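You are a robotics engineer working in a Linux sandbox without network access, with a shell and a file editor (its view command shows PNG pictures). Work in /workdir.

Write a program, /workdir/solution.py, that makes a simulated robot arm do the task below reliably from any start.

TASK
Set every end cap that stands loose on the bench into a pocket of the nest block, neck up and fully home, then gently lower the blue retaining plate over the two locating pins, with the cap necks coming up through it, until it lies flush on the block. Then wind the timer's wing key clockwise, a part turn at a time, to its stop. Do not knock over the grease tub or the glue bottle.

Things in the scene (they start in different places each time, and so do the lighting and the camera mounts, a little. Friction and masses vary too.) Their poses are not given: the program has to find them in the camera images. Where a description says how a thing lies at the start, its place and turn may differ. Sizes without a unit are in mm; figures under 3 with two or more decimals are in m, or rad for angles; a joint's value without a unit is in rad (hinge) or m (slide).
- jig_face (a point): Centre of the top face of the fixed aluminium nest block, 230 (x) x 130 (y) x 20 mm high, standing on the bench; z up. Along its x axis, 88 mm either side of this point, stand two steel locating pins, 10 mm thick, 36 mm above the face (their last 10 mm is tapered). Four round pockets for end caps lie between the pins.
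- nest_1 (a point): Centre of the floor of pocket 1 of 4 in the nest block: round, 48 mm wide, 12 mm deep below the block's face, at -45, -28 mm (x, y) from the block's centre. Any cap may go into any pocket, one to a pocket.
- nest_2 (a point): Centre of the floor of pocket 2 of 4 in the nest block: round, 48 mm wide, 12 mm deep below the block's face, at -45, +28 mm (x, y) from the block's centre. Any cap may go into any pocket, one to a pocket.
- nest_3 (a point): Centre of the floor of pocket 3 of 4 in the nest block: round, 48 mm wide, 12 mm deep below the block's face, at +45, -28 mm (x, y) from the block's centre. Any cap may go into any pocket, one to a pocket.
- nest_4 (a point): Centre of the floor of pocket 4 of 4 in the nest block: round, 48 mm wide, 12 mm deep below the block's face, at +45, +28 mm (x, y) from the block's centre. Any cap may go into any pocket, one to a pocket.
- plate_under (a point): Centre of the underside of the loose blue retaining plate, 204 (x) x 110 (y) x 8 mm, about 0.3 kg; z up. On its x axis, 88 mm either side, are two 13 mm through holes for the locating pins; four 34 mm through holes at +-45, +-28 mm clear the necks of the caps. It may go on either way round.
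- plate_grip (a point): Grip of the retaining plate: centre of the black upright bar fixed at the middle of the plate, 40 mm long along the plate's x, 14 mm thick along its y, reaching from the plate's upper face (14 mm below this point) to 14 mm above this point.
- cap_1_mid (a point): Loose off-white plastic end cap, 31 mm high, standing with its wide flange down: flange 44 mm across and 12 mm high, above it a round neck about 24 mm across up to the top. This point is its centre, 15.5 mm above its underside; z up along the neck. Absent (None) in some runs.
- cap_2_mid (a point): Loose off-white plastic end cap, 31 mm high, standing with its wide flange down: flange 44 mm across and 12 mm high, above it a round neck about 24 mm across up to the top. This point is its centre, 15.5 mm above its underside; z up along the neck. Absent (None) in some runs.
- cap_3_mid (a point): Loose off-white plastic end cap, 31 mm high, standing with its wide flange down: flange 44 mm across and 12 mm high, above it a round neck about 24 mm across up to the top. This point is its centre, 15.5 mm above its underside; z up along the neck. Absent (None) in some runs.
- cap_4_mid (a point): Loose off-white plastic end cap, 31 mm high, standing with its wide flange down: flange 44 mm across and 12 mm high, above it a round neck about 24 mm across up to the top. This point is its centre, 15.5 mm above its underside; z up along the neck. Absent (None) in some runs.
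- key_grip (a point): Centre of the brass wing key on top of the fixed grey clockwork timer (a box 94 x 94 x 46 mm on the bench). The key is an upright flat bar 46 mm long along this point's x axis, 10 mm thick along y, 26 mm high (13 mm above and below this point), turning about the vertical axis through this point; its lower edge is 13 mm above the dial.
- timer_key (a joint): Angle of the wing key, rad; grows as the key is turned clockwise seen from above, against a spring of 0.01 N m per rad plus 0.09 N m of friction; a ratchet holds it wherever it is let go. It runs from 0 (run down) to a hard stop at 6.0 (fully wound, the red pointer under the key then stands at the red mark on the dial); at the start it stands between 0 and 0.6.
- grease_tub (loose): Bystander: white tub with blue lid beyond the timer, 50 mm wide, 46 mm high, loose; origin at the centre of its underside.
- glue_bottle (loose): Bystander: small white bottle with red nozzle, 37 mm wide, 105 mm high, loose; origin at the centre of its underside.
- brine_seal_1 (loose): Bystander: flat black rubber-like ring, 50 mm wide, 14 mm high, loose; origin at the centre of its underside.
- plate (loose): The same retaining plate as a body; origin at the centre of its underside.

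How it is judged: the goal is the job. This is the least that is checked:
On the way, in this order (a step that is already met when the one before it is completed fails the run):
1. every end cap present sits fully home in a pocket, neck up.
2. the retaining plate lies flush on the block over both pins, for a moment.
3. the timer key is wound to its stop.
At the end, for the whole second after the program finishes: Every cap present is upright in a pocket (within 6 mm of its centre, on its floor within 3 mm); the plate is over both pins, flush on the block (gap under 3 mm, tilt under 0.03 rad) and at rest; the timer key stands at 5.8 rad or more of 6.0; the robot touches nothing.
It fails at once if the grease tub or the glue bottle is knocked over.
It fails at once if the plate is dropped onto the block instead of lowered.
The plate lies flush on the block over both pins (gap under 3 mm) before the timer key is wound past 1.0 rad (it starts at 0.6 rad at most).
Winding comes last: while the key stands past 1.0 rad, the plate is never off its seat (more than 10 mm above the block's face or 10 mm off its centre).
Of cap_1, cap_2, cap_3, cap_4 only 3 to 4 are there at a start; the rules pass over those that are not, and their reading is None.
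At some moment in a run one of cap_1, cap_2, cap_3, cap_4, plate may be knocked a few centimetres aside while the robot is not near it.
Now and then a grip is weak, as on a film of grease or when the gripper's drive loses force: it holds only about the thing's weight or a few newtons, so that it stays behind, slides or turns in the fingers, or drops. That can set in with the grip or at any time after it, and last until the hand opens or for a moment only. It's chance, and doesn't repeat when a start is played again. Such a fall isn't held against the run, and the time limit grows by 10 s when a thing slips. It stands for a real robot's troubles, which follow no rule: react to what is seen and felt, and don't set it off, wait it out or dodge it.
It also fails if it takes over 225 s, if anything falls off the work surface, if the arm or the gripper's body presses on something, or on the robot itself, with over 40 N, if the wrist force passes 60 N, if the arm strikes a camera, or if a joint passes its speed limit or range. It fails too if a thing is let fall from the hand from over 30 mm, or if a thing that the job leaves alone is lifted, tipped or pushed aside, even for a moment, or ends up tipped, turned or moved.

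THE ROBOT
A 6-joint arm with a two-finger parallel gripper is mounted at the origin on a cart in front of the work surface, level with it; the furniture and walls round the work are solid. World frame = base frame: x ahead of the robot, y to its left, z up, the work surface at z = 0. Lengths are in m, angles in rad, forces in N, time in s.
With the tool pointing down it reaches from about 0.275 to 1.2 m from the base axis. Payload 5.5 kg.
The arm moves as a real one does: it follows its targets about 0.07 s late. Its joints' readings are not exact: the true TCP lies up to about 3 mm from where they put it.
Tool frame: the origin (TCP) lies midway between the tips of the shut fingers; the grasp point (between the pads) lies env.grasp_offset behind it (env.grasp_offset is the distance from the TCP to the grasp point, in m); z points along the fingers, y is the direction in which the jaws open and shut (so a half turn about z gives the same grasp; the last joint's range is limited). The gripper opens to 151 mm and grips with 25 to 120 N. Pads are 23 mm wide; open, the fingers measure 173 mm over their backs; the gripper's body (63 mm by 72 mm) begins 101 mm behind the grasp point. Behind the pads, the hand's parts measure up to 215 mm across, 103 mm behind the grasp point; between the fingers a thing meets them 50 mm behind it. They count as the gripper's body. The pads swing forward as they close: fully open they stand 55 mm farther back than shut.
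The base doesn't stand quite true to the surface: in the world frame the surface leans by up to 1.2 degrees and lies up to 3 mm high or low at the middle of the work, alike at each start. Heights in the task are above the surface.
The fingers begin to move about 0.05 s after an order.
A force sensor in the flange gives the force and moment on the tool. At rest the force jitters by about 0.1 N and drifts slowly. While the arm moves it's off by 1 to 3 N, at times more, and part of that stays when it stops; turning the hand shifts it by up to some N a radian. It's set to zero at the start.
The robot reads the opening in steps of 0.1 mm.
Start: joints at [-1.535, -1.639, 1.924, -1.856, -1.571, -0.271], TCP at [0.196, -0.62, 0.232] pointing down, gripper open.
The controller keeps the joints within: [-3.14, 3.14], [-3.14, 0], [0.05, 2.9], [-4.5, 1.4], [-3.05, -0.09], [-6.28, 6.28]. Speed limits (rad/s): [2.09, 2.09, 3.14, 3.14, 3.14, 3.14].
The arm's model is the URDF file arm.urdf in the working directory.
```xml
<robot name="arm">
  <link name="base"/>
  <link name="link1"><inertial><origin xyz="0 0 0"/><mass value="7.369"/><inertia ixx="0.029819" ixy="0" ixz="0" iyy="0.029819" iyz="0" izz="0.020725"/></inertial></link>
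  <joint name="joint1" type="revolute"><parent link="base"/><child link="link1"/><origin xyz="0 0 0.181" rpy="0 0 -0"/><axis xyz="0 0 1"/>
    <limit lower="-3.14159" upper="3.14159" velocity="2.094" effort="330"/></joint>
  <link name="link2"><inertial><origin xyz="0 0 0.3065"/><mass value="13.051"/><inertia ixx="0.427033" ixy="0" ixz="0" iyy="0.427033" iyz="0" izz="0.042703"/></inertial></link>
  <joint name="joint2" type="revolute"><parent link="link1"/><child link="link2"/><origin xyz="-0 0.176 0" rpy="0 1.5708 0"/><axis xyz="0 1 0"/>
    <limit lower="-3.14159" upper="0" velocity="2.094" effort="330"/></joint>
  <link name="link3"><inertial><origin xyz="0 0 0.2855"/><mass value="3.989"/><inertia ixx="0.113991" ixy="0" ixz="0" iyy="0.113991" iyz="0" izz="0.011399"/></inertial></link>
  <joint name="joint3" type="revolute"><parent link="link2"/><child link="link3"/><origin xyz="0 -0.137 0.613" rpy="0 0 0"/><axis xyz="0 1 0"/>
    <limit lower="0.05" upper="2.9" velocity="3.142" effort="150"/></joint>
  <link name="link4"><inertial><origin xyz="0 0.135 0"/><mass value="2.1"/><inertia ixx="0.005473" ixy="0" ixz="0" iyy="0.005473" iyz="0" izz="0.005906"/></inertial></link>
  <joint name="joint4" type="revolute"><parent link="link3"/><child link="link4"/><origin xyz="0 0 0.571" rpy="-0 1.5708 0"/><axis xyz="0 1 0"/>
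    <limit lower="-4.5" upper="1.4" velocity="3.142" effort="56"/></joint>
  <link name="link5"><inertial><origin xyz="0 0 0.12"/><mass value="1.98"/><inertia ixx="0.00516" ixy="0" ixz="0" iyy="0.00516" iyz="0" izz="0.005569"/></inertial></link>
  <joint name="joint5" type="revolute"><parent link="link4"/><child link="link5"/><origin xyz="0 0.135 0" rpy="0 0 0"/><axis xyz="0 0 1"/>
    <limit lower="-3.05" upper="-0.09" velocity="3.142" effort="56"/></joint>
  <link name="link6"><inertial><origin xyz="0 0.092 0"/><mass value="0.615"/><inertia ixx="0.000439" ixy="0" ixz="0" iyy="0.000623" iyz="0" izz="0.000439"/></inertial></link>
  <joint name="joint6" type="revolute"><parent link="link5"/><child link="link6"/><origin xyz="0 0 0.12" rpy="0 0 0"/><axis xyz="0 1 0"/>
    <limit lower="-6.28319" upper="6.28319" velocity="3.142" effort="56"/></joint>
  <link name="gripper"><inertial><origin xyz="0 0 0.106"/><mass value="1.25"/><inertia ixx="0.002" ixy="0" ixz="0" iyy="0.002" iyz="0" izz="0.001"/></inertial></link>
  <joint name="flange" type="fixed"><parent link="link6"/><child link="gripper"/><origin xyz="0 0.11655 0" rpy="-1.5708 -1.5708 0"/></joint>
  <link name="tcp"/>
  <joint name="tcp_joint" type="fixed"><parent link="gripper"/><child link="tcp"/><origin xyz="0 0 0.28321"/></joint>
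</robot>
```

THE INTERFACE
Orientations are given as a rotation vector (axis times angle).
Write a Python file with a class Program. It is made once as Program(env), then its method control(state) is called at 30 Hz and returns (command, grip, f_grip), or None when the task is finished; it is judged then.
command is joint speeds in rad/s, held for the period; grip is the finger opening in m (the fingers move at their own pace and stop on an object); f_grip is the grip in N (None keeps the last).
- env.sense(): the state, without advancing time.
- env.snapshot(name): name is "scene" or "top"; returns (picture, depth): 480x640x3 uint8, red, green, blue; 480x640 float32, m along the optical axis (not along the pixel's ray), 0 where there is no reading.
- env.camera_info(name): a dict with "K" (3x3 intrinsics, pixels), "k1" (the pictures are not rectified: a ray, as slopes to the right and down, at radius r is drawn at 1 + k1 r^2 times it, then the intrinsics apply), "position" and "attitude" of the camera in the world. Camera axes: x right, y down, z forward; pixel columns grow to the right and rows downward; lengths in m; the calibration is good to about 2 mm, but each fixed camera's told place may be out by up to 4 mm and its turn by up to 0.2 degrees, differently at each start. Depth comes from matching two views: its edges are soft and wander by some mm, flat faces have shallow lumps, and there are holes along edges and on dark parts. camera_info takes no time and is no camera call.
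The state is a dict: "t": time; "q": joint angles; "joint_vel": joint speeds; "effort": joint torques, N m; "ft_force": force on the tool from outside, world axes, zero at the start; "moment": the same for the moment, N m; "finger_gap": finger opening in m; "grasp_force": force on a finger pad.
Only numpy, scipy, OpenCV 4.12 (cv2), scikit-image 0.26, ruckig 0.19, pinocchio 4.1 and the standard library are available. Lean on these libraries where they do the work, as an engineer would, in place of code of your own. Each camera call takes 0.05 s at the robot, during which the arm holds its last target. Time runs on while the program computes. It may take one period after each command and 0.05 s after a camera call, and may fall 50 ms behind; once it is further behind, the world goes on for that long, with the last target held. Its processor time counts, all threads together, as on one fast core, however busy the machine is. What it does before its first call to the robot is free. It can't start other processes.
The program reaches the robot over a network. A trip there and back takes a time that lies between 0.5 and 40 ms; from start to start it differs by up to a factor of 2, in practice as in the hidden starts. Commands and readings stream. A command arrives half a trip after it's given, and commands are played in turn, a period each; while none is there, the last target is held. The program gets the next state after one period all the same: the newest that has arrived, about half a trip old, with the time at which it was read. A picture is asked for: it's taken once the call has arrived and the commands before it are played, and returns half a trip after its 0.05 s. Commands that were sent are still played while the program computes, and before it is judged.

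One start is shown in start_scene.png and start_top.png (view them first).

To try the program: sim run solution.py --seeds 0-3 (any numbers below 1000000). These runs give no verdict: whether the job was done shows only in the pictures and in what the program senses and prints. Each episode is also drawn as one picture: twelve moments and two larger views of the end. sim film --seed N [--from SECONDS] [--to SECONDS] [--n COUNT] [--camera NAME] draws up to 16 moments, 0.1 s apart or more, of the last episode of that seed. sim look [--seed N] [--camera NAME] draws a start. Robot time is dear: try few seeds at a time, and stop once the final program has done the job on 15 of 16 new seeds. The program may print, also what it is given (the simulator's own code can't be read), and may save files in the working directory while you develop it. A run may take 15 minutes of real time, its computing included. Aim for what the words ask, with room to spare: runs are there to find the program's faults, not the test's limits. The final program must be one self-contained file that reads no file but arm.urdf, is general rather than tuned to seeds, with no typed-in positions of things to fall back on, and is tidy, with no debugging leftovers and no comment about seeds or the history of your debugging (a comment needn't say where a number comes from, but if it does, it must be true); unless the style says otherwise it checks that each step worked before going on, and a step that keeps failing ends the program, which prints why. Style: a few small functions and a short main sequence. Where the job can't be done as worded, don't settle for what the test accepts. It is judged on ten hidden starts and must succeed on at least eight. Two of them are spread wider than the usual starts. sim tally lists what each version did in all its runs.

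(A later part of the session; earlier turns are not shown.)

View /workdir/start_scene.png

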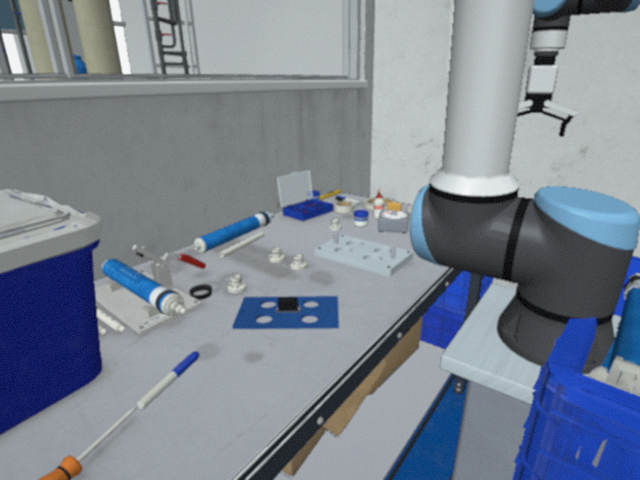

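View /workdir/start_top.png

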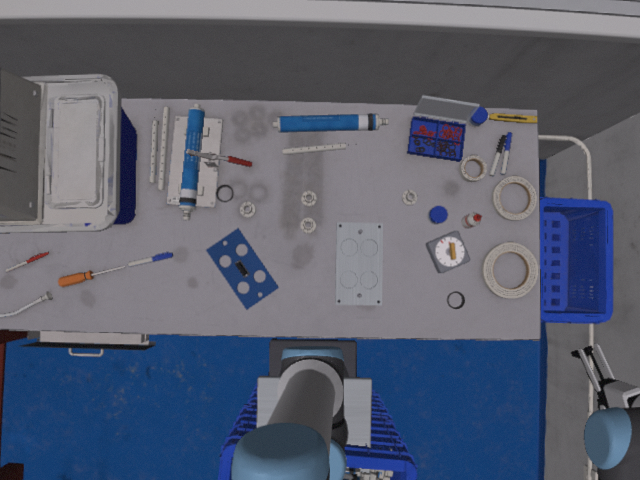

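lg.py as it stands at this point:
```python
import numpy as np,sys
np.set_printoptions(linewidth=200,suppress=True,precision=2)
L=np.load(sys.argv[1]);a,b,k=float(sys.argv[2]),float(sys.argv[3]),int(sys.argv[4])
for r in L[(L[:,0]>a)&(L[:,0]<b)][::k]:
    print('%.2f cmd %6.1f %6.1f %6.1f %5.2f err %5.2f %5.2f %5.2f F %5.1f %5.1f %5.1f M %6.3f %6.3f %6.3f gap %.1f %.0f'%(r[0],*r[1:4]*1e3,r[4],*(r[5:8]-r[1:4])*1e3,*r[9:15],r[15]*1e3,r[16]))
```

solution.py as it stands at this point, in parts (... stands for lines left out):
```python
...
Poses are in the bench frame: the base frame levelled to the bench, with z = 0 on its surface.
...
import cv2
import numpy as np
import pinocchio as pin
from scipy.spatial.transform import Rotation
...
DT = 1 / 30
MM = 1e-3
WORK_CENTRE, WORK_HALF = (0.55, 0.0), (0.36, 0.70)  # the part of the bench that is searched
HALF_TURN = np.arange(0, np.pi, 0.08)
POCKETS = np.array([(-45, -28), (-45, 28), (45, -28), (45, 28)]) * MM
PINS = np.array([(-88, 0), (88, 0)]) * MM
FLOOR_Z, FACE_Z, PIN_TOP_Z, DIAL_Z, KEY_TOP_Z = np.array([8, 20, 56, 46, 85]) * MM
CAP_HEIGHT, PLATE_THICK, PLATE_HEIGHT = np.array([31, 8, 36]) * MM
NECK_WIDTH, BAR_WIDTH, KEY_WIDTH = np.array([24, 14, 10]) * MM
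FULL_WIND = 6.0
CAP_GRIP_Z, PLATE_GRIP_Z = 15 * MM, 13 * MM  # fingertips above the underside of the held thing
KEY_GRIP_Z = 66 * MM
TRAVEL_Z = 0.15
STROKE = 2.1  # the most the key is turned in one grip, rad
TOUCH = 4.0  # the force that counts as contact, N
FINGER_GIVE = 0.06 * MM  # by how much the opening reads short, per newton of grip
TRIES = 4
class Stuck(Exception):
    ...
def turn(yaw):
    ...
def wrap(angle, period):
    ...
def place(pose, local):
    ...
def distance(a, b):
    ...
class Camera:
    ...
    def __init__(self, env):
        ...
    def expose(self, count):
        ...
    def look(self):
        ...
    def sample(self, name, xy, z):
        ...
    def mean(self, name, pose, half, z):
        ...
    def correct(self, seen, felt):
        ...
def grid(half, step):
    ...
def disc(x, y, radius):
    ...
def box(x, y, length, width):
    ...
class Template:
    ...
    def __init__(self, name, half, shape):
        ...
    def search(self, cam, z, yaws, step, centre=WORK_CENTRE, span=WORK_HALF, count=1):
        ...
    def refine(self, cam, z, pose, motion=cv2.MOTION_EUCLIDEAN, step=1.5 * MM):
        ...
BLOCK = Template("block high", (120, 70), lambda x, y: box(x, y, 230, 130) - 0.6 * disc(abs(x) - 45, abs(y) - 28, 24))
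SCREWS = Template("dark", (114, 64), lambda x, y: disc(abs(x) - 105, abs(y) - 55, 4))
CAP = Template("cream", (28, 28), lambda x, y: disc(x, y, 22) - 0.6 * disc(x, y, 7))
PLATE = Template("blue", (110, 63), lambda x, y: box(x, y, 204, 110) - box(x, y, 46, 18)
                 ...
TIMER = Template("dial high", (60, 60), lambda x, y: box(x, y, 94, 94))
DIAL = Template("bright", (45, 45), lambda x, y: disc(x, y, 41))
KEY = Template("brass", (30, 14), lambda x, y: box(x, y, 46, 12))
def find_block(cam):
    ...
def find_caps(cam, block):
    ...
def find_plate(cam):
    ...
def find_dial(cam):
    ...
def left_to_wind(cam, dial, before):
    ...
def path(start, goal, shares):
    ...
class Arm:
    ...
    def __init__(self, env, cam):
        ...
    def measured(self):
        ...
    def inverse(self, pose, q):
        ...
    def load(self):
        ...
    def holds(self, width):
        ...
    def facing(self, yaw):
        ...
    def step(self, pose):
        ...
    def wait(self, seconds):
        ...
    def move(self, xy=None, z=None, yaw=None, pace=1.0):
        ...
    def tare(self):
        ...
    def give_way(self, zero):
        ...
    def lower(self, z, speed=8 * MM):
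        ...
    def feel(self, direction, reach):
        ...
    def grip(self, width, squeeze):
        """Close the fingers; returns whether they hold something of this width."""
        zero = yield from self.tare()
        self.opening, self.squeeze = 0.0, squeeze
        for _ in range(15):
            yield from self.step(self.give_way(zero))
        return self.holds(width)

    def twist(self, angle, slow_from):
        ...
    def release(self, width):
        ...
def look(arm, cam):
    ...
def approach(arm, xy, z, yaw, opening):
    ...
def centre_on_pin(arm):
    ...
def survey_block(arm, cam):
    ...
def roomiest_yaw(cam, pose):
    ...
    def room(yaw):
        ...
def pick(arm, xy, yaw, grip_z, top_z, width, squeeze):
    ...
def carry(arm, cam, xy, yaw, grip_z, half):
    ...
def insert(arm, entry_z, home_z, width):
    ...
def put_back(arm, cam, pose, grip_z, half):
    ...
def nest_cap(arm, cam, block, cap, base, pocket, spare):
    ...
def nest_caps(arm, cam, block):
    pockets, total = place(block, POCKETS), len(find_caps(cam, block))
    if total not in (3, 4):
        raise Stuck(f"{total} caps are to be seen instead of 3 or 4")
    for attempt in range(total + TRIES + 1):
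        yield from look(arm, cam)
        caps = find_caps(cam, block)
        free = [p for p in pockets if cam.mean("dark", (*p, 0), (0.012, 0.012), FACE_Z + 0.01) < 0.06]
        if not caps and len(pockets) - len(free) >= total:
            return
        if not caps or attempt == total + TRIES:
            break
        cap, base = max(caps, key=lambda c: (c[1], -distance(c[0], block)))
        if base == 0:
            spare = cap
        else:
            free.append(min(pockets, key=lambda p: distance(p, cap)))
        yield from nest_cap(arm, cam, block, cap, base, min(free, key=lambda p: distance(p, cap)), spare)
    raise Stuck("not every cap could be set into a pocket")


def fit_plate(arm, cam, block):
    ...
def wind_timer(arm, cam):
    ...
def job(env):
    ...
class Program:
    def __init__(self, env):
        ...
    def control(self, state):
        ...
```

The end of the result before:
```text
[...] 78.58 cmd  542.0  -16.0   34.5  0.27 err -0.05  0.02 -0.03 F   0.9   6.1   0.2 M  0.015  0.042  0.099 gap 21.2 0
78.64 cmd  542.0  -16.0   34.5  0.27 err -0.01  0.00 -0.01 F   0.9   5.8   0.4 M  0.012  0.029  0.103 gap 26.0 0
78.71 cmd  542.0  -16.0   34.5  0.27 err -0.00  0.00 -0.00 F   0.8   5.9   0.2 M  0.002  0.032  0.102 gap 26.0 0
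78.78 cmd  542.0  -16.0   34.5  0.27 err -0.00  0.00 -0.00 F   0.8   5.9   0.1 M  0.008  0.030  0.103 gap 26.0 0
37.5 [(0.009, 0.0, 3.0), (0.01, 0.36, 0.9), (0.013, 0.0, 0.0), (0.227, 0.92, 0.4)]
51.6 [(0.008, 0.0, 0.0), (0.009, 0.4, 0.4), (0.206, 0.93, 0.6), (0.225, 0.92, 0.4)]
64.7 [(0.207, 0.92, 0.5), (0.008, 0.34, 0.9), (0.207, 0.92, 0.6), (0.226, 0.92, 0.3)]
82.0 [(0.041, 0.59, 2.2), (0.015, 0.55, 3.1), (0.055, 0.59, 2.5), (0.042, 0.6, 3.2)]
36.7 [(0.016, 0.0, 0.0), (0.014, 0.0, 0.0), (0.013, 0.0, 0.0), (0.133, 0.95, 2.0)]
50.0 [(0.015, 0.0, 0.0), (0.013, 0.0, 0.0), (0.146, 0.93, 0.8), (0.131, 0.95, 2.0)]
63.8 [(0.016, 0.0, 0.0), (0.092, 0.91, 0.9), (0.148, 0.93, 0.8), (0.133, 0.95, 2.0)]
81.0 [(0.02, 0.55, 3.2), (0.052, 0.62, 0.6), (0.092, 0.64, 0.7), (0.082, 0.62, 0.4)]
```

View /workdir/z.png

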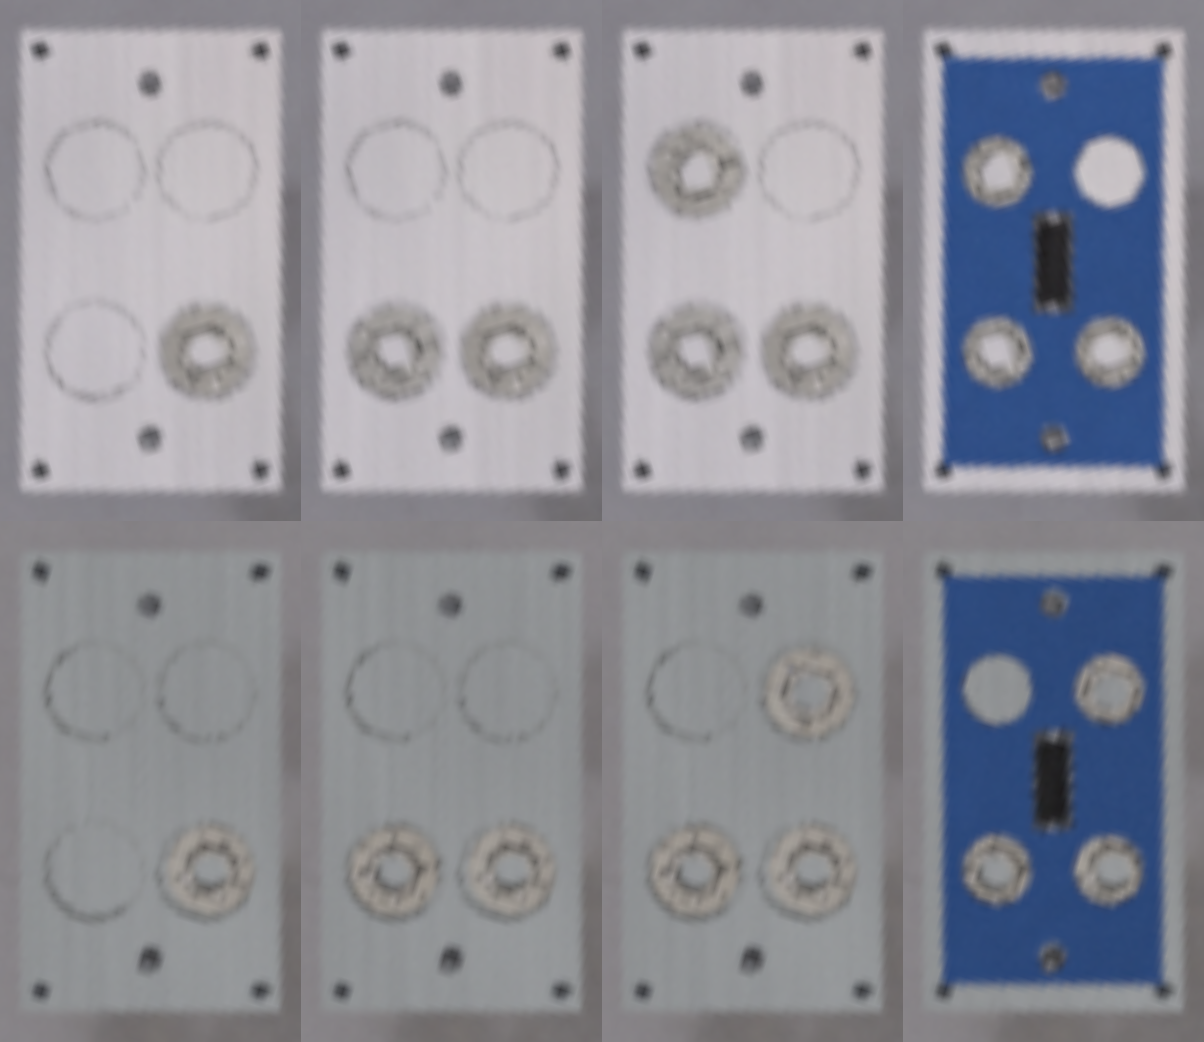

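```bash
cd /workdir; python lg.py runs/3014.npy 27.9 28.7 2; python lg.py runs/3014.npy 31.8 34.7 3; python - <<'E'
s=open('solution.py').read()
s=s.replace('''        self.opening, self.squeeze = 0.0, squeeze
        for _ in range(15):
            yield from self.step(self.give_way(zero))
''','''        self.squeeze = squeeze
        for self.opening in [*np.linspace(self.opening, width - 4 * MM, 15), *np.zeros(9)]:
            yield from self.step(self.give_way(zero))
''').replace("0.01) < 0.06]","0.01) < 0.045]")
open('solution.py','w').write(s)
E
cat solution.py trace.txt > dbg.py; sim run dbg.py --seeds 2-7 --film | grep -v "lower 0.0520\|lower 0.0150\|lower 0.0660\|find_caps"
```

```text
27.92 cmd  550.5  109.9   15.0  0.00 err -0.02  0.00 -0.02 F   1.5   5.2   0.5 M -0.002  0.014  0.098 gap 40.0 0
27.98 cmd  550.5  109.9   15.0  0.00 err -0.01  0.00 -0.01 F   1.6   5.1   0.6 M -0.004  0.023  0.095 gap 40.0 0
28.05 cmd  550.5  109.9   15.0  0.00 err -0.00  0.00 -0.00 F   1.9   5.3   0.6 M  0.002  0.014  0.090 gap 38.5 0
28.12 cmd  550.5  109.9   15.0  0.00 err -0.00  0.00 -0.00 F   1.6   5.2   0.6 M  0.008  0.016  0.094 gap 28.3 0
28.18 cmd  550.5  109.9   15.0  0.00 err  0.37 -0.02  0.29 F   1.2   5.2   4.5 M  0.130  0.277  0.095 gap 22.4 25
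28.25 cmd  550.5  109.9   15.0  0.00 err  0.36 -0.02  0.29 F   1.3   5.2   4.3 M  0.098  0.107  0.091 gap 22.4 25
28.32 cmd  550.5  109.9   15.0  0.00 err  0.37 -0.02  0.29 F   1.7   5.2   4.4 M  0.098  0.098  0.098 gap 22.4 25
28.38 cmd  550.5  109.9   15.0  0.00 err  0.36 -0.02  0.29 F   1.6   5.0   4.2 M  0.103  0.091  0.097 gap 22.4 25
28.45 cmd  550.5  109.9   15.0  0.00 err  0.36 -0.02  0.29 F   1.5   5.4   4.5 M  0.110  0.100  0.087 gap 22.4 25
28.52 cmd  550.5  109.9   15.1  0.00 err  0.36 -0.02  0.19 F   1.7   5.1   4.3 M  0.103  0.057  0.089 gap 22.4 25
28.58 cmd  550.5  109.9   17.3  0.00 err  0.14 -0.01 -1.83 F   2.2   5.0  -1.1 M  0.003  0.009  0.090 gap 22.4 25
28.65 cmd  550.5  109.9   23.9  0.00 err -0.34  0.00 -6.10 F   1.4   4.6  -1.9 M  0.012  0.014  0.096 gap 22.4 25
31.82 cmd  578.0   22.9   36.9 -1.30 err -0.02  0.00  0.50 F  -0.6   0.1   0.2 M -0.025  0.034 -0.005 gap 22.4 25
31.92 cmd  578.0   22.9   36.1 -1.30 err -0.02  0.00  0.49 F  -0.2   0.3  -0.2 M -0.022  0.039 -0.001 gap 22.4 25
32.02 cmd  578.0   22.9   35.3 -1.30 err -0.02  0.01  0.49 F  -0.2   0.4  -0.0 M -0.031  0.031 -0.003 gap 22.4 25
32.12 cmd  578.0   22.9   34.5 -1.30 err -0.02  0.01  0.49 F  -0.2   0.2  -0.3 M -0.022  0.037 -0.001 gap 22.4 25
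32.22 cmd  578.0   22.9   33.7 -1.30 err -0.02  0.01  0.49 F  -0.6  -0.0   0.2 M -0.033  0.048 -0.005 gap 22.4 25
32.32 cmd  578.0   22.9   32.9 -1.30 err -0.02  0.01  0.49 F  -0.5  -0.1   0.3 M -0.034  0.035 -0.009 gap 22.4 25
32.42 cmd  578.0   22.9   32.1 -1.30 err -0.02  0.01  0.49 F  -0.4   0.5   0.4 M -0.019  0.040 -0.002 gap 22.4 25
32.52 cmd  578.0   22.9   31.3 -1.30 err -0.02  0.01  0.49 F  -0.5   0.3   0.4 M -0.037  0.037 -0.009 gap 22.4 25
32.62 cmd  578.0   22.9   30.5 -1.30 err -0.02  0.01  0.49 F  -0.7   0.2   0.2 M -0.037  0.042 -0.012 gap 22.4 25
32.72 cmd  578.0   22.9   29.7 -1.30 err -0.02  0.01  0.49 F  -0.5   0.2   0.7 M -0.041  0.041 -0.006 gap 22.4 25
32.82 cmd  578.0   22.9   28.9 -1.30 err -0.02  0.01  0.49 F  -0.2   0.5   0.3 M -0.030  0.039 -0.011 gap 22.4 25
32.92 cmd  578.0   22.9   28.1 -1.30 err -0.02  0.00  0.49 F  -0.0  -0.0   0.4 M -0.029  0.029  0.002 gap 22.4 25
33.02 cmd  578.0   22.9   27.3 -1.30 err -0.02  0.01  0.49 F  -0.5  -0.1   0.7 M -0.034  0.026 -0.007 gap 22.4 25
33.12 cmd  578.0   22.9   26.5 -1.30 err -0.02  0.00  0.49 F  -0.7   0.0   0.1 M -0.027  0.043 -0.009 gap 22.4 25
33.22 cmd  578.0   22.9   25.7 -1.30 err -0.02  0.01  0.49 F  -0.4   0.1   0.6 M -0.035  0.036 -0.001 gap 22.4 25
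33.32 cmd  578.0   22.9   24.9 -1.30 err -0.02  0.01  0.49 F  -0.2  -0.0   0.3 M -0.031  0.032 -0.004 gap 22.4 25
33.42 cmd  578.0   22.9   24.1 -1.30 err -0.02  0.01  0.49 F  -0.3  -0.0   0.1 M -0.028  0.036 -0.009 gap 22.4 25
33.52 cmd  578.0   22.9   23.3 -1.30 err -0.02  0.01  0.49 F  -0.5   0.1   0.3 M -0.023  0.050 -0.013 gap 22.4 25
33.62 cmd  578.0   22.9   23.3 -1.30 err  0.39 -0.10  0.26 F  -1.5   0.3   5.9 M  0.095  0.372  0.002 gap 22.4 25
33.72 cmd  578.0   22.9   23.4 -1.30 err  0.33 -0.08  0.21 F   0.2  -0.0   2.4 M -0.054 -0.182 -0.023 gap 22.4 25
33.82 cmd  578.0   22.9   23.4 -1.30 err  0.27 -0.07  0.20 F  -0.0   0.1   2.2 M -0.050 -0.156 -0.006 gap 22.4 25
33.92 cmd  578.0   22.9   23.3 -1.30 err  0.41 -0.10  0.14 F  -2.9   0.5  11.1 M  0.199  0.823 -0.001 gap 22.4 26
34.02 cmd  578.0   22.9   23.4 -1.30 err  0.37 -0.09  0.24 F  -0.0  -0.1   2.2 M -0.057 -0.184 -0.013 gap 22.4 25
34.12 cmd  578.0   22.9   23.4 -1.30 err  0.05 -0.01  0.06 F  -0.5   0.2   0.4 M -0.028  0.053 -0.008 gap 34.0 0
34.22 cmd  578.0   22.9   23.4 -1.30 err  0.00  0.00  0.01 F  -0.3  -0.1   0.3 M -0.027  0.046 -0.003 gap 35.9 0
34.32 cmd  578.0   22.9   23.4 -1.30 err -0.00  0.00  0.00 F  -0.1   0.0   0.3 M -0.025  0.038 -0.009 gap 35.9 0
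34.42 cmd  578.0   22.9   23.5 -1.30 err -0.00  0.00 -0.14 F  -0.2   0.1   0.2 M -0.028  0.027 -0.003 gap 35.9 0
34.52 cmd  578.0   22.9   30.7 -1.30 err -0.30  0.05 -5.74 F   0.7   0.0  -1.8 M -0.024 -0.002 -0.005 gap 35.9 0
34.62 cmd  578.0   22.9   53.1 -1.30 err -0.83  0.14 -16.01 F   0.1   0.3  -2.3 M -0.012  0.019  0.003 gap 35.9 0
seed 2: ran (133.37 s, 1.33 s of it while the program computed)
  peaks (forces smoothed over 0.04 s; joint_speed as a share of its limit): {'wrist_N': 26.92, 'joint_speed': 0.75}
  printed:
    0.3 find_block [ 0.4786 -0.0203 -0.2457]
    5.3 lower 0.0192 dxy [-0.2  0. ] gap 0.0 F 25
    21.1 survey_block [ 0.4734 -0.0208 -0.2443] dxy  gap 20.0 F 25
    29.1 grip True dxy [0. 0.] gap 22.2 F 10
    31.3 carry True dxy  gap 22.1 F 8
    34.8 lower 0.0226 dxy [-0.  0.] gap 22.1 F 15
    43.9 grip True dxy [0. 0.] gap 22.1 F 10
    46.1 carry True dxy  gap 22.0 F 8
    49.4 lower 0.0233 dxy [-0.  0.] gap 22.0 F 15
    58.6 grip True dxy [-0.  0.] gap 22.2 F 9
    60.8 carry True dxy  gap 22.1 F 7
    64.2 lower 0.0231 dxy [0. 0.] gap 22.1 F 13
    73.1 grip True dxy [-0.  0.] gap 22.4 F 9
    75.4 carry True dxy  gap 22.4 F 7
    78.8 lower 0.0225 dxy [0. 0.] gap 22.4 F 13
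    82.2 find_plate ([0.4694 0.2388 1.3446] 0.0000)
    87.8 lower 0.0130 dxy [0. 0.] gap 30.0 F 3
    88.8 grip True dxy [-0.1 -0. ] gap 9.8 F 28
    91.3 carry True dxy  gap 9.7 F 16
    97.5 lower 0.0341 dxy [-0.1  0. ] gap 9.7 F 15
    100.0 find_plate ([ 0.4748 -0.021   2.8978] 0.0197)
    100.0 find_dial [ 0.4069 -0.2881  6.16  ]
    100.0 left_to_wind 5.7646
    105.4 grip True dxy [0.1 1. ] gap 6.9 F 29
    107.4 twist False dxy [-0.3 -0. ] gap 6.9 F 6
    109.8 left_to_wind 3.6812
    115.3 grip True dxy [-0.4  0.7] gap 6.9 F 28
    117.3 twist False dxy [0.3 1.6] gap 6.8 F 12
    121.4 left_to_wind 1.5931
    126.7 grip True dxy [0.1 0.2] gap 6.8 F 16
    128.9 twist True dxy [-1.5  1.2] gap 6.8 F 15
    131.7 left_to_wind 0.0426
    done: caps nested, plate seated, timer wound
    saved runs/1867
seed 3: ran (130.72 s, 1.04 s of it while the program computed)
  peaks (forces smoothed over 0.04 s; joint_speed as a share of its limit): {'wrist_N': 30.95, 'joint_speed': 0.75}
  printed:
    0.3 find_block [0.4759 0.0601 0.0502]
    5.2 lower 0.0192 dxy [-0.2  0. ] gap 0.0 F 26
    21.0 survey_block [0.474  0.0639 0.0491] dxy  gap 20.0 F 26
    29.0 grip True dxy [-0.  0.] gap 22.6 F 11
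    31.4 carry True dxy  gap 22.5 F 8
    34.7 lower 0.0233 dxy [-0.  0.] gap 22.5 F 14
    43.1 grip True dxy [-0.  0.] gap 22.6 F 8
    45.5 carry True dxy  gap 22.6 F 6
    49.0 lower 0.0225 dxy [-0.  0.] gap 22.6 F 16
    57.4 grip True dxy [-0.  0.] gap 22.6 F 9
    59.8 carry True dxy  gap 22.6 F 7
    63.2 lower 0.0225 dxy [-0.  0.] gap 22.6 F 13
    71.4 grip True dxy [-0.  0.] gap 22.2 F 10
    73.9 carry True dxy  gap 22.1 F 7
    77.2 lower 0.0227 dxy [-0.  0.] gap 22.1 F 16
    79.9 find_plate ([0.3948 0.4159 2.2024] 0.0000)
    85.7 lower 0.0130 dxy [0. 0.] gap 30.0 F 2
    86.7 grip True dxy [-0.1 -0. ] gap 10.1 F 29
    88.7 carry True dxy  gap 10.0 F 16
    95.2 lower 0.0323 dxy [-0.3  0. ] gap 10.0 F 32
    97.8 find_plate ([0.4753 0.0641 0.0479] 0.0195)
    97.8 find_dial [ 0.4026 -0.3001  6.27  ]
    97.8 left_to_wind 5.7597
    103.2 grip True dxy [0.  1.2] gap 6.7 F 33
    105.2 twist False dxy [0. 0.] gap 6.7 F 4
    107.5 left_to_wind 3.6757
    112.9 grip True dxy [-0.4  0.6] gap 6.7 F 27
    114.9 twist False dxy [0.1 1.9] gap 6.7 F 14
    118.8 left_to_wind 1.5907
    124.1 grip True dxy [0.1 0.2] gap 6.6 F 18
    126.3 twist True dxy [-1.4  1.1] gap 6.6 F 16
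    129.0 left_to_wind 0.0174
    done: caps nested, plate seated, timer wound
    saved runs/5301
seed 4: ran (130.98 s, 1.06 s of it while the program computed)
  peaks (forces smoothed over 0.04 s; joint_speed as a share of its limit): {'wrist_N': 22.02, 'joint_speed': 0.75}
  printed:
    0.3 find_block [ 0.5025 -0.0722 -0.2557]
    5.3 lower 0.0192 dxy [-0.1  0. ] gap 0.0 F 24
    21.0 survey_block [ 0.5038 -0.0754 -0.2516] dxy  gap 20.0 F 23
    28.8 grip True dxy [0. 0.] gap 22.7 F 8
    31.0 carry True dxy  gap 21.9 F 7
    34.1 lower 0.0251 dxy [0. 0.] gap 21.9 F 11
    42.9 grip True dxy [-0.  0.] gap 22.4 F 9
    45.1 carry True dxy  gap 22.4 F 7
    48.5 lower 0.0225 dxy [0. 0.] gap 22.4 F 14
    57.5 grip True dxy [0. 0.] gap 21.7 F 9
    59.7 carry True dxy  gap 21.6 F 7
    63.1 lower 0.0225 dxy [0. 0.] gap 21.6 F 10
    72.2 grip True dxy [0. 0.] gap 22.1 F 10
    74.4 carry True dxy  gap 22.0 F 8
    77.9 lower 0.0226 dxy [0. 0.] gap 22.0 F 14
    81.2 find_plate ([0.4045 0.3786 2.9399] 0.0000)
    86.9 lower 0.0130 dxy [0. 0.] gap 30.0 F 2
    88.0 grip True dxy [-0.  0.] gap 9.8 F 25
    90.2 carry True dxy  gap 9.7 F 16
    96.4 lower 0.0342 dxy [0. 0.] gap 9.7 F 13
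    98.9 find_plate ([ 0.5042 -0.0756  2.8901] 0.0190)
    98.9 find_dial [ 0.3448 -0.2923  0.28  ]
    98.9 left_to_wind 5.7441
    104.2 grip True dxy [-0.1  0.6] gap 6.8 F 24
    106.2 twist False dxy [-0.1  0.1] gap 6.7 F 4
    108.3 left_to_wind 3.6568
    113.5 grip True dxy [-0.2  0.4] gap 6.8 F 22
    115.5 twist False dxy [0.2 0.6] gap 6.7 F 7
    119.3 left_to_wind 1.5559
    124.5 grip True dxy [-0.   0.3] gap 6.8 F 20
    126.9 twist True dxy [-0.2  0.5] gap 6.7 F 6
    129.3 left_to_wind -0.0038
    done: caps nested, plate seated, timer wound
    saved runs/4781
seed 5: ran (118.94 s, 1.01 s of it while the program computed)
  peaks (forces smoothed over 0.04 s; joint_speed as a share of its limit): {'wrist_N': 21.56, 'joint_speed': 0.75}
  printed:
    0.2 find_block [ 0.4951 -0.0708 -0.1317]
    5.1 lower 0.0192 dxy [-0.2  0. ] gap 0.0 F 23
    20.9 survey_block [ 0.4933 -0.0709 -0.1289] dxy  gap 20.0 F 24
    28.6 grip True dxy [0. 0.] gap 22.2 F 8
    30.9 carry True dxy  gap 22.2 F 7
    34.3 lower 0.0229 dxy [0. 0.] gap 22.2 F 13
    43.4 grip True dxy [-0.  0.] gap 22.1 F 10
    45.8 carry True dxy  gap 22.1 F 7
    49.1 lower 0.0230 dxy [-0.  0.] gap 22.1 F 14
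    58.3 grip True dxy [-0.  0.] gap 21.8 F 9
    60.6 carry True dxy  gap 21.7 F 8
    64.0 lower 0.0227 dxy [-0.  0.] gap 21.7 F 16
    67.5 find_plate ([0.4752 0.31   0.8818] 0.0000)
    73.2 lower 0.0130 dxy [0. 0.] gap 30.0 F 1
    74.3 grip True dxy [-0.1 -0. ] gap 9.8 F 26
    76.3 carry True dxy  gap 9.7 F 16
    82.5 lower 0.0339 dxy [-0.  0.] gap 9.7 F 13
    85.4 find_plate ([ 0.4926 -0.0711  3.0123] 0.0177)
    85.4 find_dial [ 0.5009 -0.2806  6.17  ]
    85.4 left_to_wind 5.7297
    90.8 grip True dxy [0.  0.5] gap 6.8 F 20
    92.9 twist False dxy [0. 0.] gap 6.8 F 4
    95.2 left_to_wind 3.6441
    100.8 grip True dxy [-0.3  0.4] gap 6.8 F 23
    102.8 twist False dxy [-0.   0.2] gap 6.8 F 6
    106.9 left_to_wind 1.5676
    112.2 grip True dxy [-0.   0.1] gap 6.8 F 15
    114.5 twist True dxy [-0.3  0.2] gap 6.8 F 10
    117.2 left_to_wind -0.0049
    done: caps nested, plate seated, timer wound
    saved runs/8975
seed 6: ran (116.05 s, 0.96 s of it while the program computed)
  peaks (forces smoothed over 0.04 s; joint_speed as a share of its limit): {'wrist_N': 27.09, 'joint_speed': 0.75}
  printed:
    0.3 find_block [ 0.4725 -0.1026 -0.0754]
    5.2 lower 0.0191 dxy [-0.2  0.1] gap 0.0 F 28
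    20.9 survey_block [ 0.4707 -0.1009 -0.0764] dxy  gap 20.0 F 31
    28.9 grip True dxy [-0.  0.] gap 22.6 F 8
    30.4 carry True dxy  gap 21.6 F 7
    33.6 lower 0.0240 dxy [0. 0.] gap 21.6 F 15
    41.8 grip True dxy [-0.  0.] gap 22.7 F 8
    44.2 carry True dxy  gap 22.7 F 7
    47.6 lower 0.0228 dxy [-0.  0.] gap 22.7 F 14
    57.0 grip True dxy [0. 0.] gap 22.6 F 8
    59.4 carry True dxy  gap 22.6 F 8
    62.8 lower 0.0227 dxy [0. 0.] gap 22.6 F 14
    66.3 find_plate ([0.5608 0.2338 1.2617] 0.0000)
    71.9 lower 0.0130 dxy [0. 0.] gap 30.0 F 3
    73.0 grip True dxy [-0.  0.] gap 9.9 F 23
    75.2 carry True dxy  gap 9.8 F 16
    81.5 lower 0.0331 dxy [0. 0.] gap 9.8 F 14
    84.4 find_plate ([ 0.4697 -0.1009  3.065 ] 0.0190)
    84.4 find_dial [ 0.3415 -0.2861  0.5   ]
    84.4 left_to_wind 6.0174
    89.8 grip True dxy [-0.2  0.7] gap 6.8 F 26
    91.9 twist False dxy [0.6 0.8] gap 6.8 F 8
    94.0 left_to_wind 3.9292
    99.1 grip True dxy [0.  0.2] gap 6.7 F 18
    101.2 twist False dxy [-0.9  0.6] gap 6.7 F 14
    104.5 left_to_wind 1.8441
    109.7 grip True dxy [0.1 0.7] gap 6.8 F 25
    112.2 twist True dxy [-0.  0.] gap 6.7 F 6
    114.5 left_to_wind 0.0245
    done: caps nested, plate seated, timer wound
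    saved runs/0171
seed 7: ran (131.07 s, 0.88 s of it while the program computed)
  peaks (forces smoothed over 0.04 s; joint_speed as a share of its limit): {'wrist_N': 23.61, 'joint_speed': 0.75}
  printed:
    0.2 find_block [ 0.4863 -0.055  -0.1632]
    5.1 lower 0.0192 dxy [-0.2  0. ] gap 0.0 F 24
    20.8 survey_block [ 0.4856 -0.0536 -0.1654] dxy  gap 20.0 F 26
    29.0 grip True dxy [0. 0.] gap 22.6 F 8
    31.3 carry True dxy  gap 22.6 F 7
    34.6 lower 0.0231 dxy [-0.  0.] gap 22.6 F 15
    43.7 grip True dxy [-0.  0.] gap 22.4 F 11
    46.0 carry True dxy  gap 22.4 F 8
    49.4 lower 0.0231 dxy [0. 0.] gap 22.4 F 15
    58.4 grip True dxy [-0.  0.] gap 22.4 F 9
    60.7 carry True dxy  gap 22.2 F 7
    64.1 lower 0.0231 dxy [0. 0.] gap 22.2 F 14
    72.9 grip True dxy [0. 0.] gap 22.6 F 8
    74.8 carry True dxy  gap 22.6 F 6
    78.2 lower 0.0228 dxy [0. 0.] gap 22.6 F 14
    80.7 find_plate ([0.384  0.4441 0.9431] 0.0000)
    86.5 lower 0.0130 dxy [0. 0.] gap 30.0 F 3
    87.5 grip True dxy [-0. -0.] gap 10.0 F 23
    89.8 carry True dxy  gap 9.9 F 16
    96.2 lower 0.0326 dxy [-0.  0.] gap 9.9 F 14
    99.0 find_plate ([ 0.4847 -0.0537  2.9763] 0.0205)
    99.0 find_dial [ 0.4241 -0.3232  0.28  ]
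    99.0 left_to_wind 5.8799
    104.4 grip True dxy [-0.1  0.8] gap 6.8 F 26
    106.4 twist False dxy [0.4 0.1] gap 6.8 F 6
    108.5 left_to_wind 3.7985
    113.8 grip True dxy [-0.2  0.2] gap 6.8 F 19
    115.9 twist False dxy [-0.6  1.2] gap 6.8 F 11
    119.5 left_to_wind 1.6963
    124.7 grip True dxy [0.1 0.4] gap 6.8 F 19
    127.1 twist True dxy [-0.8  0. ] gap 6.8 F 9
    129.5 left_to_wind 0.0399
    done: caps nested, plate seated, timer wound
    saved runs/9556
seed 2 drawn, picture: /workdir/pics/film_22_2.png
seed 3 drawn, picture: /workdir/pics/film_22_3.png
seed 4 drawn, picture: /workdir/pics/film_22_4.png
seed 5 drawn, picture: /workdir/pics/film_22_5.png
seed 6 drawn, picture: /workdir/pics/film_22_6.png
seed 7 drawn, picture: /workdir/pics/film_22_7.png
6 run
```

```bash
cd /workdir; python lg.py runs/4781.npy 28.5 31.4 2 | cut -c1-5,20-32,55-; python lg.py runs/0171.npy 28.7 30.7 2| cut -c1-5,20-32,55-;  python lg.py runs/5301.npy 89.5 95.3 4; python - <<'E'
import numpy as np,glob
for f in glob.glob('runs/*.npy'):
    L=np.load(f);g=L[:,15];h=(L[:,16]>0)&(L[:,16]<18)&(g>.004)&(g<.024)&(L[:,0]>22)
    print(f,L[h,0].round(1))
E
sim tally
```

```text
28.5276.5   15.0  0.30 F   3.3  -1.1   3.8 M  0.039  0.083  0.036 gap 22.7 25
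28.5976.5   15.0  0.29 F   3.4  -1.1   4.0 M  0.022  0.080  0.032 gap 22.7 25
28.6676.5   15.0  0.29 F   3.4  -1.0   3.9 M  0.022  0.081  0.034 gap 22.7 25
28.7376.5   15.0  0.29 F   3.2  -1.3   4.1 M  0.022  0.079  0.033 gap 22.7 25
28.7976.5   15.0  0.29 F   3.5  -1.1   4.0 M  0.018  0.085  0.038 gap 22.7 25
28.8676.5   15.8  0.43 F   4.4  -1.3   1.7 M -0.099 -0.286  0.039 gap 22.7 25
28.9376.5   20.0  3.87 F   3.7  -0.9  -1.5 M -0.059 -0.079  0.044 gap 22.7 25
28.9976.5   28.9  8.44 F   3.6  -0.1  -2.7 M -0.029 -0.082  0.021 gap 22.7 25
29.0676.5   41.2  12.05 F   4.3  -1.1  -2.2 M -0.029 -0.096  0.032 gap 22.7 25
29.1276.5   54.8  13.41 F   3.7  -0.4  -1.7 M -0.042 -0.086  0.034 gap 22.7 25
29.1976.5   67.1  12.11 F   3.0  -0.8   0.5 M -0.048 -0.065  0.036 gap 22.7 25
29.2676.5   76.0  8.57 F   2.9  -1.8   0.2 M -0.040 -0.064  0.025 gap 22.7 25
29.3276.5   80.2  4.01 F   3.2  -2.0   1.5 M -0.051 -0.084  0.031 gap 22.7 25
29.3976.5   81.0  0.42 F   3.9  -0.7   1.3 M -0.044 -0.079  0.026 gap 22.7 25
29.4676.5   81.0  0.45 F   3.8  -1.0  -0.2 M -0.043 -0.092  0.026 gap 22.7 25
29.5276.4   81.0  0.25 F   3.5  -1.3  -0.8 M -0.051 -0.087  0.027 gap 22.7 25
29.5976.2   81.0  0.07 F   3.8  -1.3  -0.6 M -0.056 -0.136  0.025 gap 22.7 25
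29.6675.9   81.0  0.02 F   4.8  -1.2  -0.9 M -0.060 -0.174  0.041 gap 24.6 2
29.7375.4   81.0  0.01 F   5.1  -1.1  -0.5 M -0.051 -0.202  0.027 gap 21.9 29
29.7974.7   81.0  0.02 F   5.9  -1.4   0.4 M -0.047 -0.212  0.031 gap 21.9 29
29.8673.8   81.0  0.06 F   5.3  -1.3   0.7 M -0.062 -0.203  0.038 gap 21.9 29
29.9372.8   81.0  0.02 F   5.5  -1.2  -0.0 M -0.065 -0.207  0.037 gap 21.9 29
29.9971.7   81.0  0.01 F   6.0  -1.7   0.4 M -0.051 -0.221  0.049 gap 21.9 29
30.0670.5   81.0  0.01 F   5.7  -1.1  -0.1 M -0.051 -0.185  0.046 gap 21.9 29
30.1269.2   81.0  0.01 F   4.5  -0.9  -0.4 M -0.053 -0.167  0.062 gap 21.9 29
30.1967.9   81.0  0.01 F   6.0  -0.3  -0.1 M -0.014 -0.163  0.065 gap 21.9 29
30.2666.5   81.0  0.01 F   6.0   1.1  -0.4 M -0.020 -0.155  0.066 gap 21.9 29
30.3265.3   81.0  0.01 F   5.4   1.7  -1.3 M  0.010 -0.121  0.069 gap 21.9 29
30.3964.0   81.0  0.01 F   5.9   1.2  -1.6 M  0.006 -0.099  0.067 gap 21.9 29
30.4663.0   81.0  0.01 F   6.4   1.3  -0.7 M  0.030 -0.082  0.078 gap 21.9 29
30.5262.0   81.0  0.03 F   6.0   1.1   0.1 M  0.032 -0.062  0.073 gap 21.9 29
30.5961.2   81.0  0.02 F   6.1   1.3   0.8 M  0.031 -0.052  0.073 gap 21.9 29
30.6660.5   81.0  0.02 F   6.1   2.3  -0.6 M  0.047 -0.054  0.087 gap 21.9 29
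30.7360.1   81.0  0.05 F   5.7   2.4   0.3 M  0.046 -0.064  0.086 gap 21.9 29
30.7959.7   81.0  0.00 F   5.6   1.4   0.8 M  0.037 -0.047  0.078 gap 21.9 29
30.8659.5   81.0  0.01 F   5.7   2.4  -0.0 M  0.054 -0.061  0.081 gap 21.9 29
30.9359.5   81.0  0.02 F   5.8   2.1  -0.0 M  0.040 -0.076  0.082 gap 21.9 29
30.9959.5   81.0  0.01 F   5.5   2.0  -0.5 M  0.037 -0.101  0.072 gap 21.9 29
31.0659.5   81.0  0.00 F   5.8   2.0  -0.6 M  0.036 -0.129  0.071 gap 21.9 29
31.1259.5   81.0  0.00 F   5.9   1.8  -0.4 M  0.034 -0.143  0.074 gap 21.9 29
31.1959.5   81.0  0.01 F   6.1   1.8  -0.7 M  0.035 -0.141  0.077 gap 21.9 29
31.2659.5   80.7  0.25 F   5.8   1.6  -0.4 M  0.039 -0.134  0.076 gap 21.9 29
31.3259.5   75.6  4.63 F   5.4   1.8   1.8 M  0.041 -0.079  0.076 gap 21.9 29
31.3959.5   63.6  1.22 F   5.6   1.6   3.0 M  0.032 -0.139  0.072 gap 21.9 29
28.7327.4   15.0 -0.29 F   1.3  -2.8   4.3 M -0.025  0.121 -0.035 gap 22.6 25
28.7927.4   15.0 -0.28 F   1.3  -2.7   4.1 M -0.016  0.126 -0.035 gap 22.6 25
28.8627.4   15.0 -0.29 F   1.4  -2.8   4.3 M -0.031  0.117 -0.037 gap 22.6 25
28.9327.4   15.1 -0.19 F   1.4  -2.9   4.0 M -0.032  0.096 -0.035 gap 22.6 25
28.9927.4   17.3 -1.85 F   1.5  -3.1  -0.7 M -0.082 -0.012 -0.033 gap 22.6 25
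29.0627.4   23.9 -6.15 F   2.2  -2.4  -2.6 M -0.089 -0.014 -0.034 gap 22.6 25
29.1227.4   34.7 -10.45 F   1.6  -3.1  -2.4 M -0.117 -0.006 -0.037 gap 22.6 25
29.1927.4   48.0 -13.03 F   2.5  -2.6  -2.1 M -0.099 -0.021 -0.057 gap 22.6 25
29.2627.4   61.3 -13.07 F   1.6  -2.8  -0.2 M -0.106 -0.007 -0.050 gap 21.6 28
29.3227.4   72.1 -10.56 F   2.2  -2.5  -0.2 M -0.093 -0.002 -0.052 gap 21.6 28
29.3927.4   78.7 -6.32 F   1.8  -2.6   0.9 M -0.110 -0.001 -0.044 gap 21.6 28
29.4627.4   80.9 -1.96 F   2.2  -2.6   1.8 M -0.115 -0.003 -0.043 gap 21.6 28
29.5227.4   81.0 -0.29 F   2.2  -2.6   0.7 M -0.113 -0.040 -0.056 gap 21.6 28
29.5927.5   81.0 -0.38 F   3.5  -2.4  -0.6 M -0.071 -0.176 -0.077 gap 21.6 28
29.6628.0   81.0 -0.17 F   4.0  -2.1  -0.5 M -0.045 -0.303 -0.049 gap 21.6 28
29.7328.8   81.0 -0.02 F   3.9  -2.3  -0.7 M -0.049 -0.396 -0.062 gap 21.6 28
29.7929.8   81.0 -0.04 F   4.0  -2.6  -0.3 M -0.027 -0.368 -0.054 gap 21.6 28
29.8630.9   81.0 -0.04 F   3.4  -2.2   0.2 M -0.048 -0.287 -0.046 gap 21.6 28
29.9331.8   81.0 -0.04 F   2.5  -1.1  -0.0 M -0.067 -0.158 -0.024 gap 21.6 28
29.9932.4   81.0 -0.03 F   3.3  -1.9   0.6 M -0.071 -0.042 -0.045 gap 21.6 28
30.0632.7   81.0 -0.02 F   0.7  -2.1  -0.8 M -0.109  0.107 -0.011 gap 21.6 28
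30.1232.7   81.0 -0.01 F  -0.1  -1.9  -0.5 M -0.067  0.261 -0.012 gap 21.6 28
30.1932.5   81.0 -0.04 F  -1.2  -0.3  -1.1 M -0.078  0.327 -0.014 gap 21.6 28
30.2632.4   81.0 -0.07 F  -0.7  -0.9   0.3 M -0.065  0.386  0.003 gap 21.6 28
30.3232.3   81.0 -0.05 F  -0.7  -1.4   0.1 M -0.054  0.343 -0.012 gap 21.6 28
30.3932.3   81.0 -0.00 F  -0.5  -1.1   0.3 M -0.025  0.233  0.002 gap 21.6 28
30.4632.3   81.0 -0.02 F   1.2  -0.2   0.3 M -0.013  0.058 -0.012 gap 21.6 28
30.5232.3   81.0 -0.03 F   0.9  -0.4   0.5 M -0.025  0.025 -0.024 gap 21.6 28
30.5932.3   81.0 -0.02 F   1.2  -0.3   0.2 M -0.022  0.015 -0.024 gap 21.6 28
30.6632.3   80.7 -0.27 F   1.2  -0.4   0.1 M -0.009  0.034 -0.018 gap 21.6 28
89.53 cmd  474.0   63.9   73.5  0.05 err -0.29  0.07  0.16 F  -1.7  -0.1  -3.4 M -0.012  0.065 -0.001 gap 10.0 71
89.66 cmd  474.0   63.9   72.4  0.05 err -0.31  0.08  0.25 F  -1.9  -0.2  -3.7 M -0.015  0.070  0.001 gap 10.0 71
89.79 cmd  474.0   63.9   71.3  0.05 err -0.32  0.08  0.23 F  -1.8   0.3  -3.2 M -0.017  0.069  0.004 gap 10.0 71
89.92 cmd  474.0   63.9   70.3  0.05 err -0.32  0.08  0.23 F  -1.3   0.4  -3.4 M -0.015  0.072  0.007 gap 10.0 71
90.06 cmd  474.0   63.9   69.2  0.05 err -0.32  0.08  0.23 F  -1.7   0.6  -3.8 M -0.006  0.074  0.002 gap 10.0 71
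90.19 cmd  474.0   63.9   68.1  0.05 err -0.32  0.08  0.23 F  -1.7   0.5  -3.5 M -0.010  0.066 -0.000 gap 10.0 71
90.33 cmd  474.0   63.9   67.1  0.05 err -0.32  0.08  0.23 F  -2.0   0.5  -3.6 M -0.008  0.071  0.001 gap 10.0 71
90.46 cmd  474.0   63.9   66.0  0.05 err -0.32  0.08  0.23 F  -1.6   0.4  -3.0 M -0.012  0.060 -0.003 gap 10.0 71
90.59 cmd  474.0   63.9   64.9  0.05 err -0.32  0.08  0.23 F  -1.2  -0.3  -3.1 M -0.000  0.069  0.009 gap 10.0 71
90.72 cmd  474.0   63.9   63.9  0.05 err -0.32  0.08  0.23 F  -1.1  -0.2  -3.1 M -0.010  0.062 -0.011 gap 10.0 71
90.86 cmd  474.0   63.9   62.8  0.05 err -0.32  0.08  0.23 F  -1.2  -0.1  -3.1 M -0.016  0.057 -0.001 gap 10.0 71
90.99 cmd  474.0   63.9   61.7  0.05 err -0.32  0.08  0.24 F  -1.9  -0.2  -3.7 M -0.002  0.076 -0.005 gap 10.0 71
91.12 cmd  474.0   63.9   60.7  0.05 err -0.32  0.08  0.24 F  -1.5   0.3  -3.9 M -0.007  0.068 -0.001 gap 10.0 71
91.26 cmd  474.0   63.9   59.6  0.05 err -0.32  0.08  0.24 F  -1.5  -0.2  -3.5 M -0.010  0.073 -0.011 gap 10.0 71
91.39 cmd  474.0   63.9   58.5  0.05 err -0.32  0.08  0.24 F  -1.5   0.0  -3.7 M -0.010  0.081 -0.010 gap 10.0 71
91.53 cmd  474.0   63.9   57.5  0.05 err -0.33  0.08  0.24 F  -1.6   0.1  -3.8 M -0.014  0.071 -0.007 gap 10.0 71
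91.66 cmd  474.0   63.9   56.4  0.05 err -0.32  0.08  0.24 F  -1.2  -0.7  -3.4 M -0.023  0.076 -0.009 gap 10.0 71
91.79 cmd  474.0   63.9   55.3  0.05 err -0.32  0.08  0.24 F  -1.4  -0.2  -3.9 M -0.014  0.070 -0.005 gap 10.0 71
91.92 cmd  474.0   63.9   54.3  0.05 err -0.32  0.08  0.24 F  -1.6  -0.2  -3.9 M -0.003  0.080 -0.005 gap 10.0 71
92.06 cmd  474.0   63.9   53.2  0.05 err -0.32  0.08  0.24 F  -1.7   0.0  -3.7 M -0.014  0.068  0.001 gap 10.0 71
92.19 cmd  474.0   63.9   52.1  0.05 err -0.32  0.08  0.24 F  -1.7  -0.2  -3.7 M -0.006  0.074  0.010 gap 10.0 71
92.33 cmd  474.0   63.9   51.1  0.05 err -0.32  0.08  0.24 F  -1.6   0.3  -3.9 M -0.011  0.069 -0.000 gap 10.0 71
92.46 cmd  474.0   63.9   50.0  0.05 err -0.33  0.08  0.24 F  -1.4   0.5  -3.7 M -0.008  0.061  0.008 gap 10.0 71
92.59 cmd  474.0   63.9   48.9  0.05 err -0.32  0.08  0.24 F  -1.4   0.3  -3.9 M -0.007  0.068 -0.002 gap 10.0 71
92.72 cmd  474.0   63.9   47.9  0.05 err -0.33  0.08  0.24 F  -1.2   0.4  -4.0 M -0.012  0.074 -0.005 gap 10.0 71
92.86 cmd  474.0   63.9   46.8  0.05 err -0.32  0.08  0.24 F  -1.8   0.3  -3.8 M -0.017  0.071  0.002 gap 10.0 71
92.99 cmd  474.0   63.9   45.7  0.05 err -0.32  0.08  0.24 F  -1.6  -0.2  -3.6 M -0.012  0.068 -0.003 gap 10.0 71
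93.12 cmd  474.0   63.9   44.7  0.05 err -0.32  0.08  0.25 F  -1.5  -0.2  -3.6 M -0.021  0.068 -0.002 gap 10.0 71
93.26 cmd  474.0   63.9   43.6  0.05 err -0.32  0.08  0.25 F  -1.7  -0.4  -3.9 M -0.018  0.073 -0.006 gap 10.0 71
93.39 cmd  474.0   63.9   42.5  0.05 err -0.33  0.08  0.25 F  -1.9   0.1  -3.8 M -0.017  0.084 -0.004 gap 10.0 71
93.53 cmd  474.0   63.9   41.5  0.05 err -0.33  0.08  0.25 F  -1.8  -0.2  -3.9 M -0.005  0.076 -0.003 gap 10.0 71
93.66 cmd  474.0   63.9   40.4  0.05 err -0.33  0.08  0.25 F  -1.3  -0.1  -3.8 M -0.013  0.071 -0.000 gap 10.0 71
93.79 cmd  474.0   63.9   39.3  0.05 err -0.33  0.08  0.25 F  -1.5  -0.4  -3.5 M -0.015  0.068  0.001 gap 10.0 71
93.92 cmd  474.0   63.9   38.3  0.05 err -0.33  0.08  0.25 F  -1.9  -0.1  -3.7 M -0.007  0.076 -0.003 gap 10.0 71
94.06 cmd  474.0   63.9   37.2  0.05 err -0.33  0.08  0.25 F  -1.8  -0.0  -3.1 M -0.001  0.071 -0.002 gap 10.0 71
94.19 cmd  474.0   63.9   36.1  0.05 err -0.33  0.08  0.25 F  -1.6  -0.0  -3.4 M -0.006  0.067  0.002 gap 10.0 71
94.33 cmd  474.0   63.9   35.1  0.05 err -0.33  0.08  0.25 F  -1.7   0.1  -3.3 M -0.006  0.072 -0.007 gap 10.0 71
94.46 cmd  474.0   63.9   34.0  0.05 err -0.33  0.08  0.25 F  -1.8   0.2  -3.3 M -0.012  0.066 -0.009 gap 10.0 71
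94.59 cmd  474.0   63.9   32.9  0.05 err -0.33  0.08  0.25 F  -1.6   0.3  -3.4 M -0.017  0.072 -0.008 gap 10.0 71
94.72 cmd  474.0   63.9   31.9  0.05 err -0.16  0.03  0.41 F  -8.4   1.1  12.3 M  0.448  2.601  0.015 gap 10.0 73
94.86 cmd  473.7   63.9   32.1  0.05 err  0.15 -0.02  0.21 F  -7.8   1.0  10.7 M  0.448  2.299  0.004 gap 10.0 73
94.99 cmd  473.6   63.9   32.1  0.05 err  0.17 -0.04  0.20 F  -4.5   0.4   5.8 M  0.202  1.064  0.014 gap 10.0 73
95.12 cmd  473.6   63.9   32.1  0.05 err  0.17 -0.04  0.20 F  -4.0   0.5   5.5 M  0.159  0.962 -0.000 gap 10.0 72
95.26 cmd  473.6   63.9   32.1  0.05 err -0.10  0.02 -0.03 F  -1.8   0.2  -0.3 M  0.011  0.118 -0.011 gap 16.4 0
runs/1867.npy [ 28.8  34.8  43.6  49.5  58.2  64.2  72.8  78.9  88.5 105.  105.  105.
 105.1 114.9 114.9 115.  126.4 126.4]
runs/8975.npy [ 28.2  34.4  43.1  49.2  57.9  64.1  73.9  73.9  90.5  90.5 100.4 100.5
 111.8 111.8]
runs/4781.npy [ 28.5  29.6  34.2  42.6  48.6  57.2  57.2  63.2  71.9  77.9  87.6  87.7
 103.8 103.9 113.2 124.2 124.2]
runs/5301.npy [ 28.6  34.8  42.8  57.   63.3  71.1  77.3  86.4  86.4 102.7 102.8 102.8
 102.8 112.5 112.5 123.7 123.8]
runs/9556.npy [ 28.6  43.4  49.4  58.1  64.2  72.6  78.2  87.1  87.2  87.2 104.  104.
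 104.1 113.5 124.3 124.4 124.4]
runs/0171.npy [ 28.6  33.7  41.5  56.6  62.9  72.6  72.7  89.5  89.5  98.8 109.3 109.4
 109.4]
runs/3879.npy [28.5 34.4 42.6 48.6 56.5 70.8 80.5 90.2 99.9]
runs/3014.npy [ 28.2  34.   41.5  47.4  55.2  61.2  70.   85.5  94.6 105.2]
runs/3690.npy [ 28.3  34.2  42.4  48.3  56.3  70.8  86.6  96.4 105.4]
version 1, grab.py: 12 runs, on seeds 0-11; peak wrist force 0 N, highest fall 0 mm, largest shift of a thing to be left alone 0 mm
version 2, exp.py: 1 runs, on seeds 0; peak wrist force 40 N, highest fall 0 mm, largest shift of a thing to be left alone 0 mm
version 3, dbg.py: 1 runs, on seeds 0; peak wrist force 21 N, highest fall 0 mm, largest shift of a thing to be left alone 0 mm
version 4, dbg.py: 2 runs, on seeds 0-1; peak wrist force 33 N, highest fall 0 mm, largest shift of a thing to be left alone 0 mm
version 5, dbg.py: 6 runs, on seeds 2-7; peak wrist force 31 N, highest fall 0 mm, largest shift of a thing to be left alone 0 mm
The program as it stands hasn't run.
```

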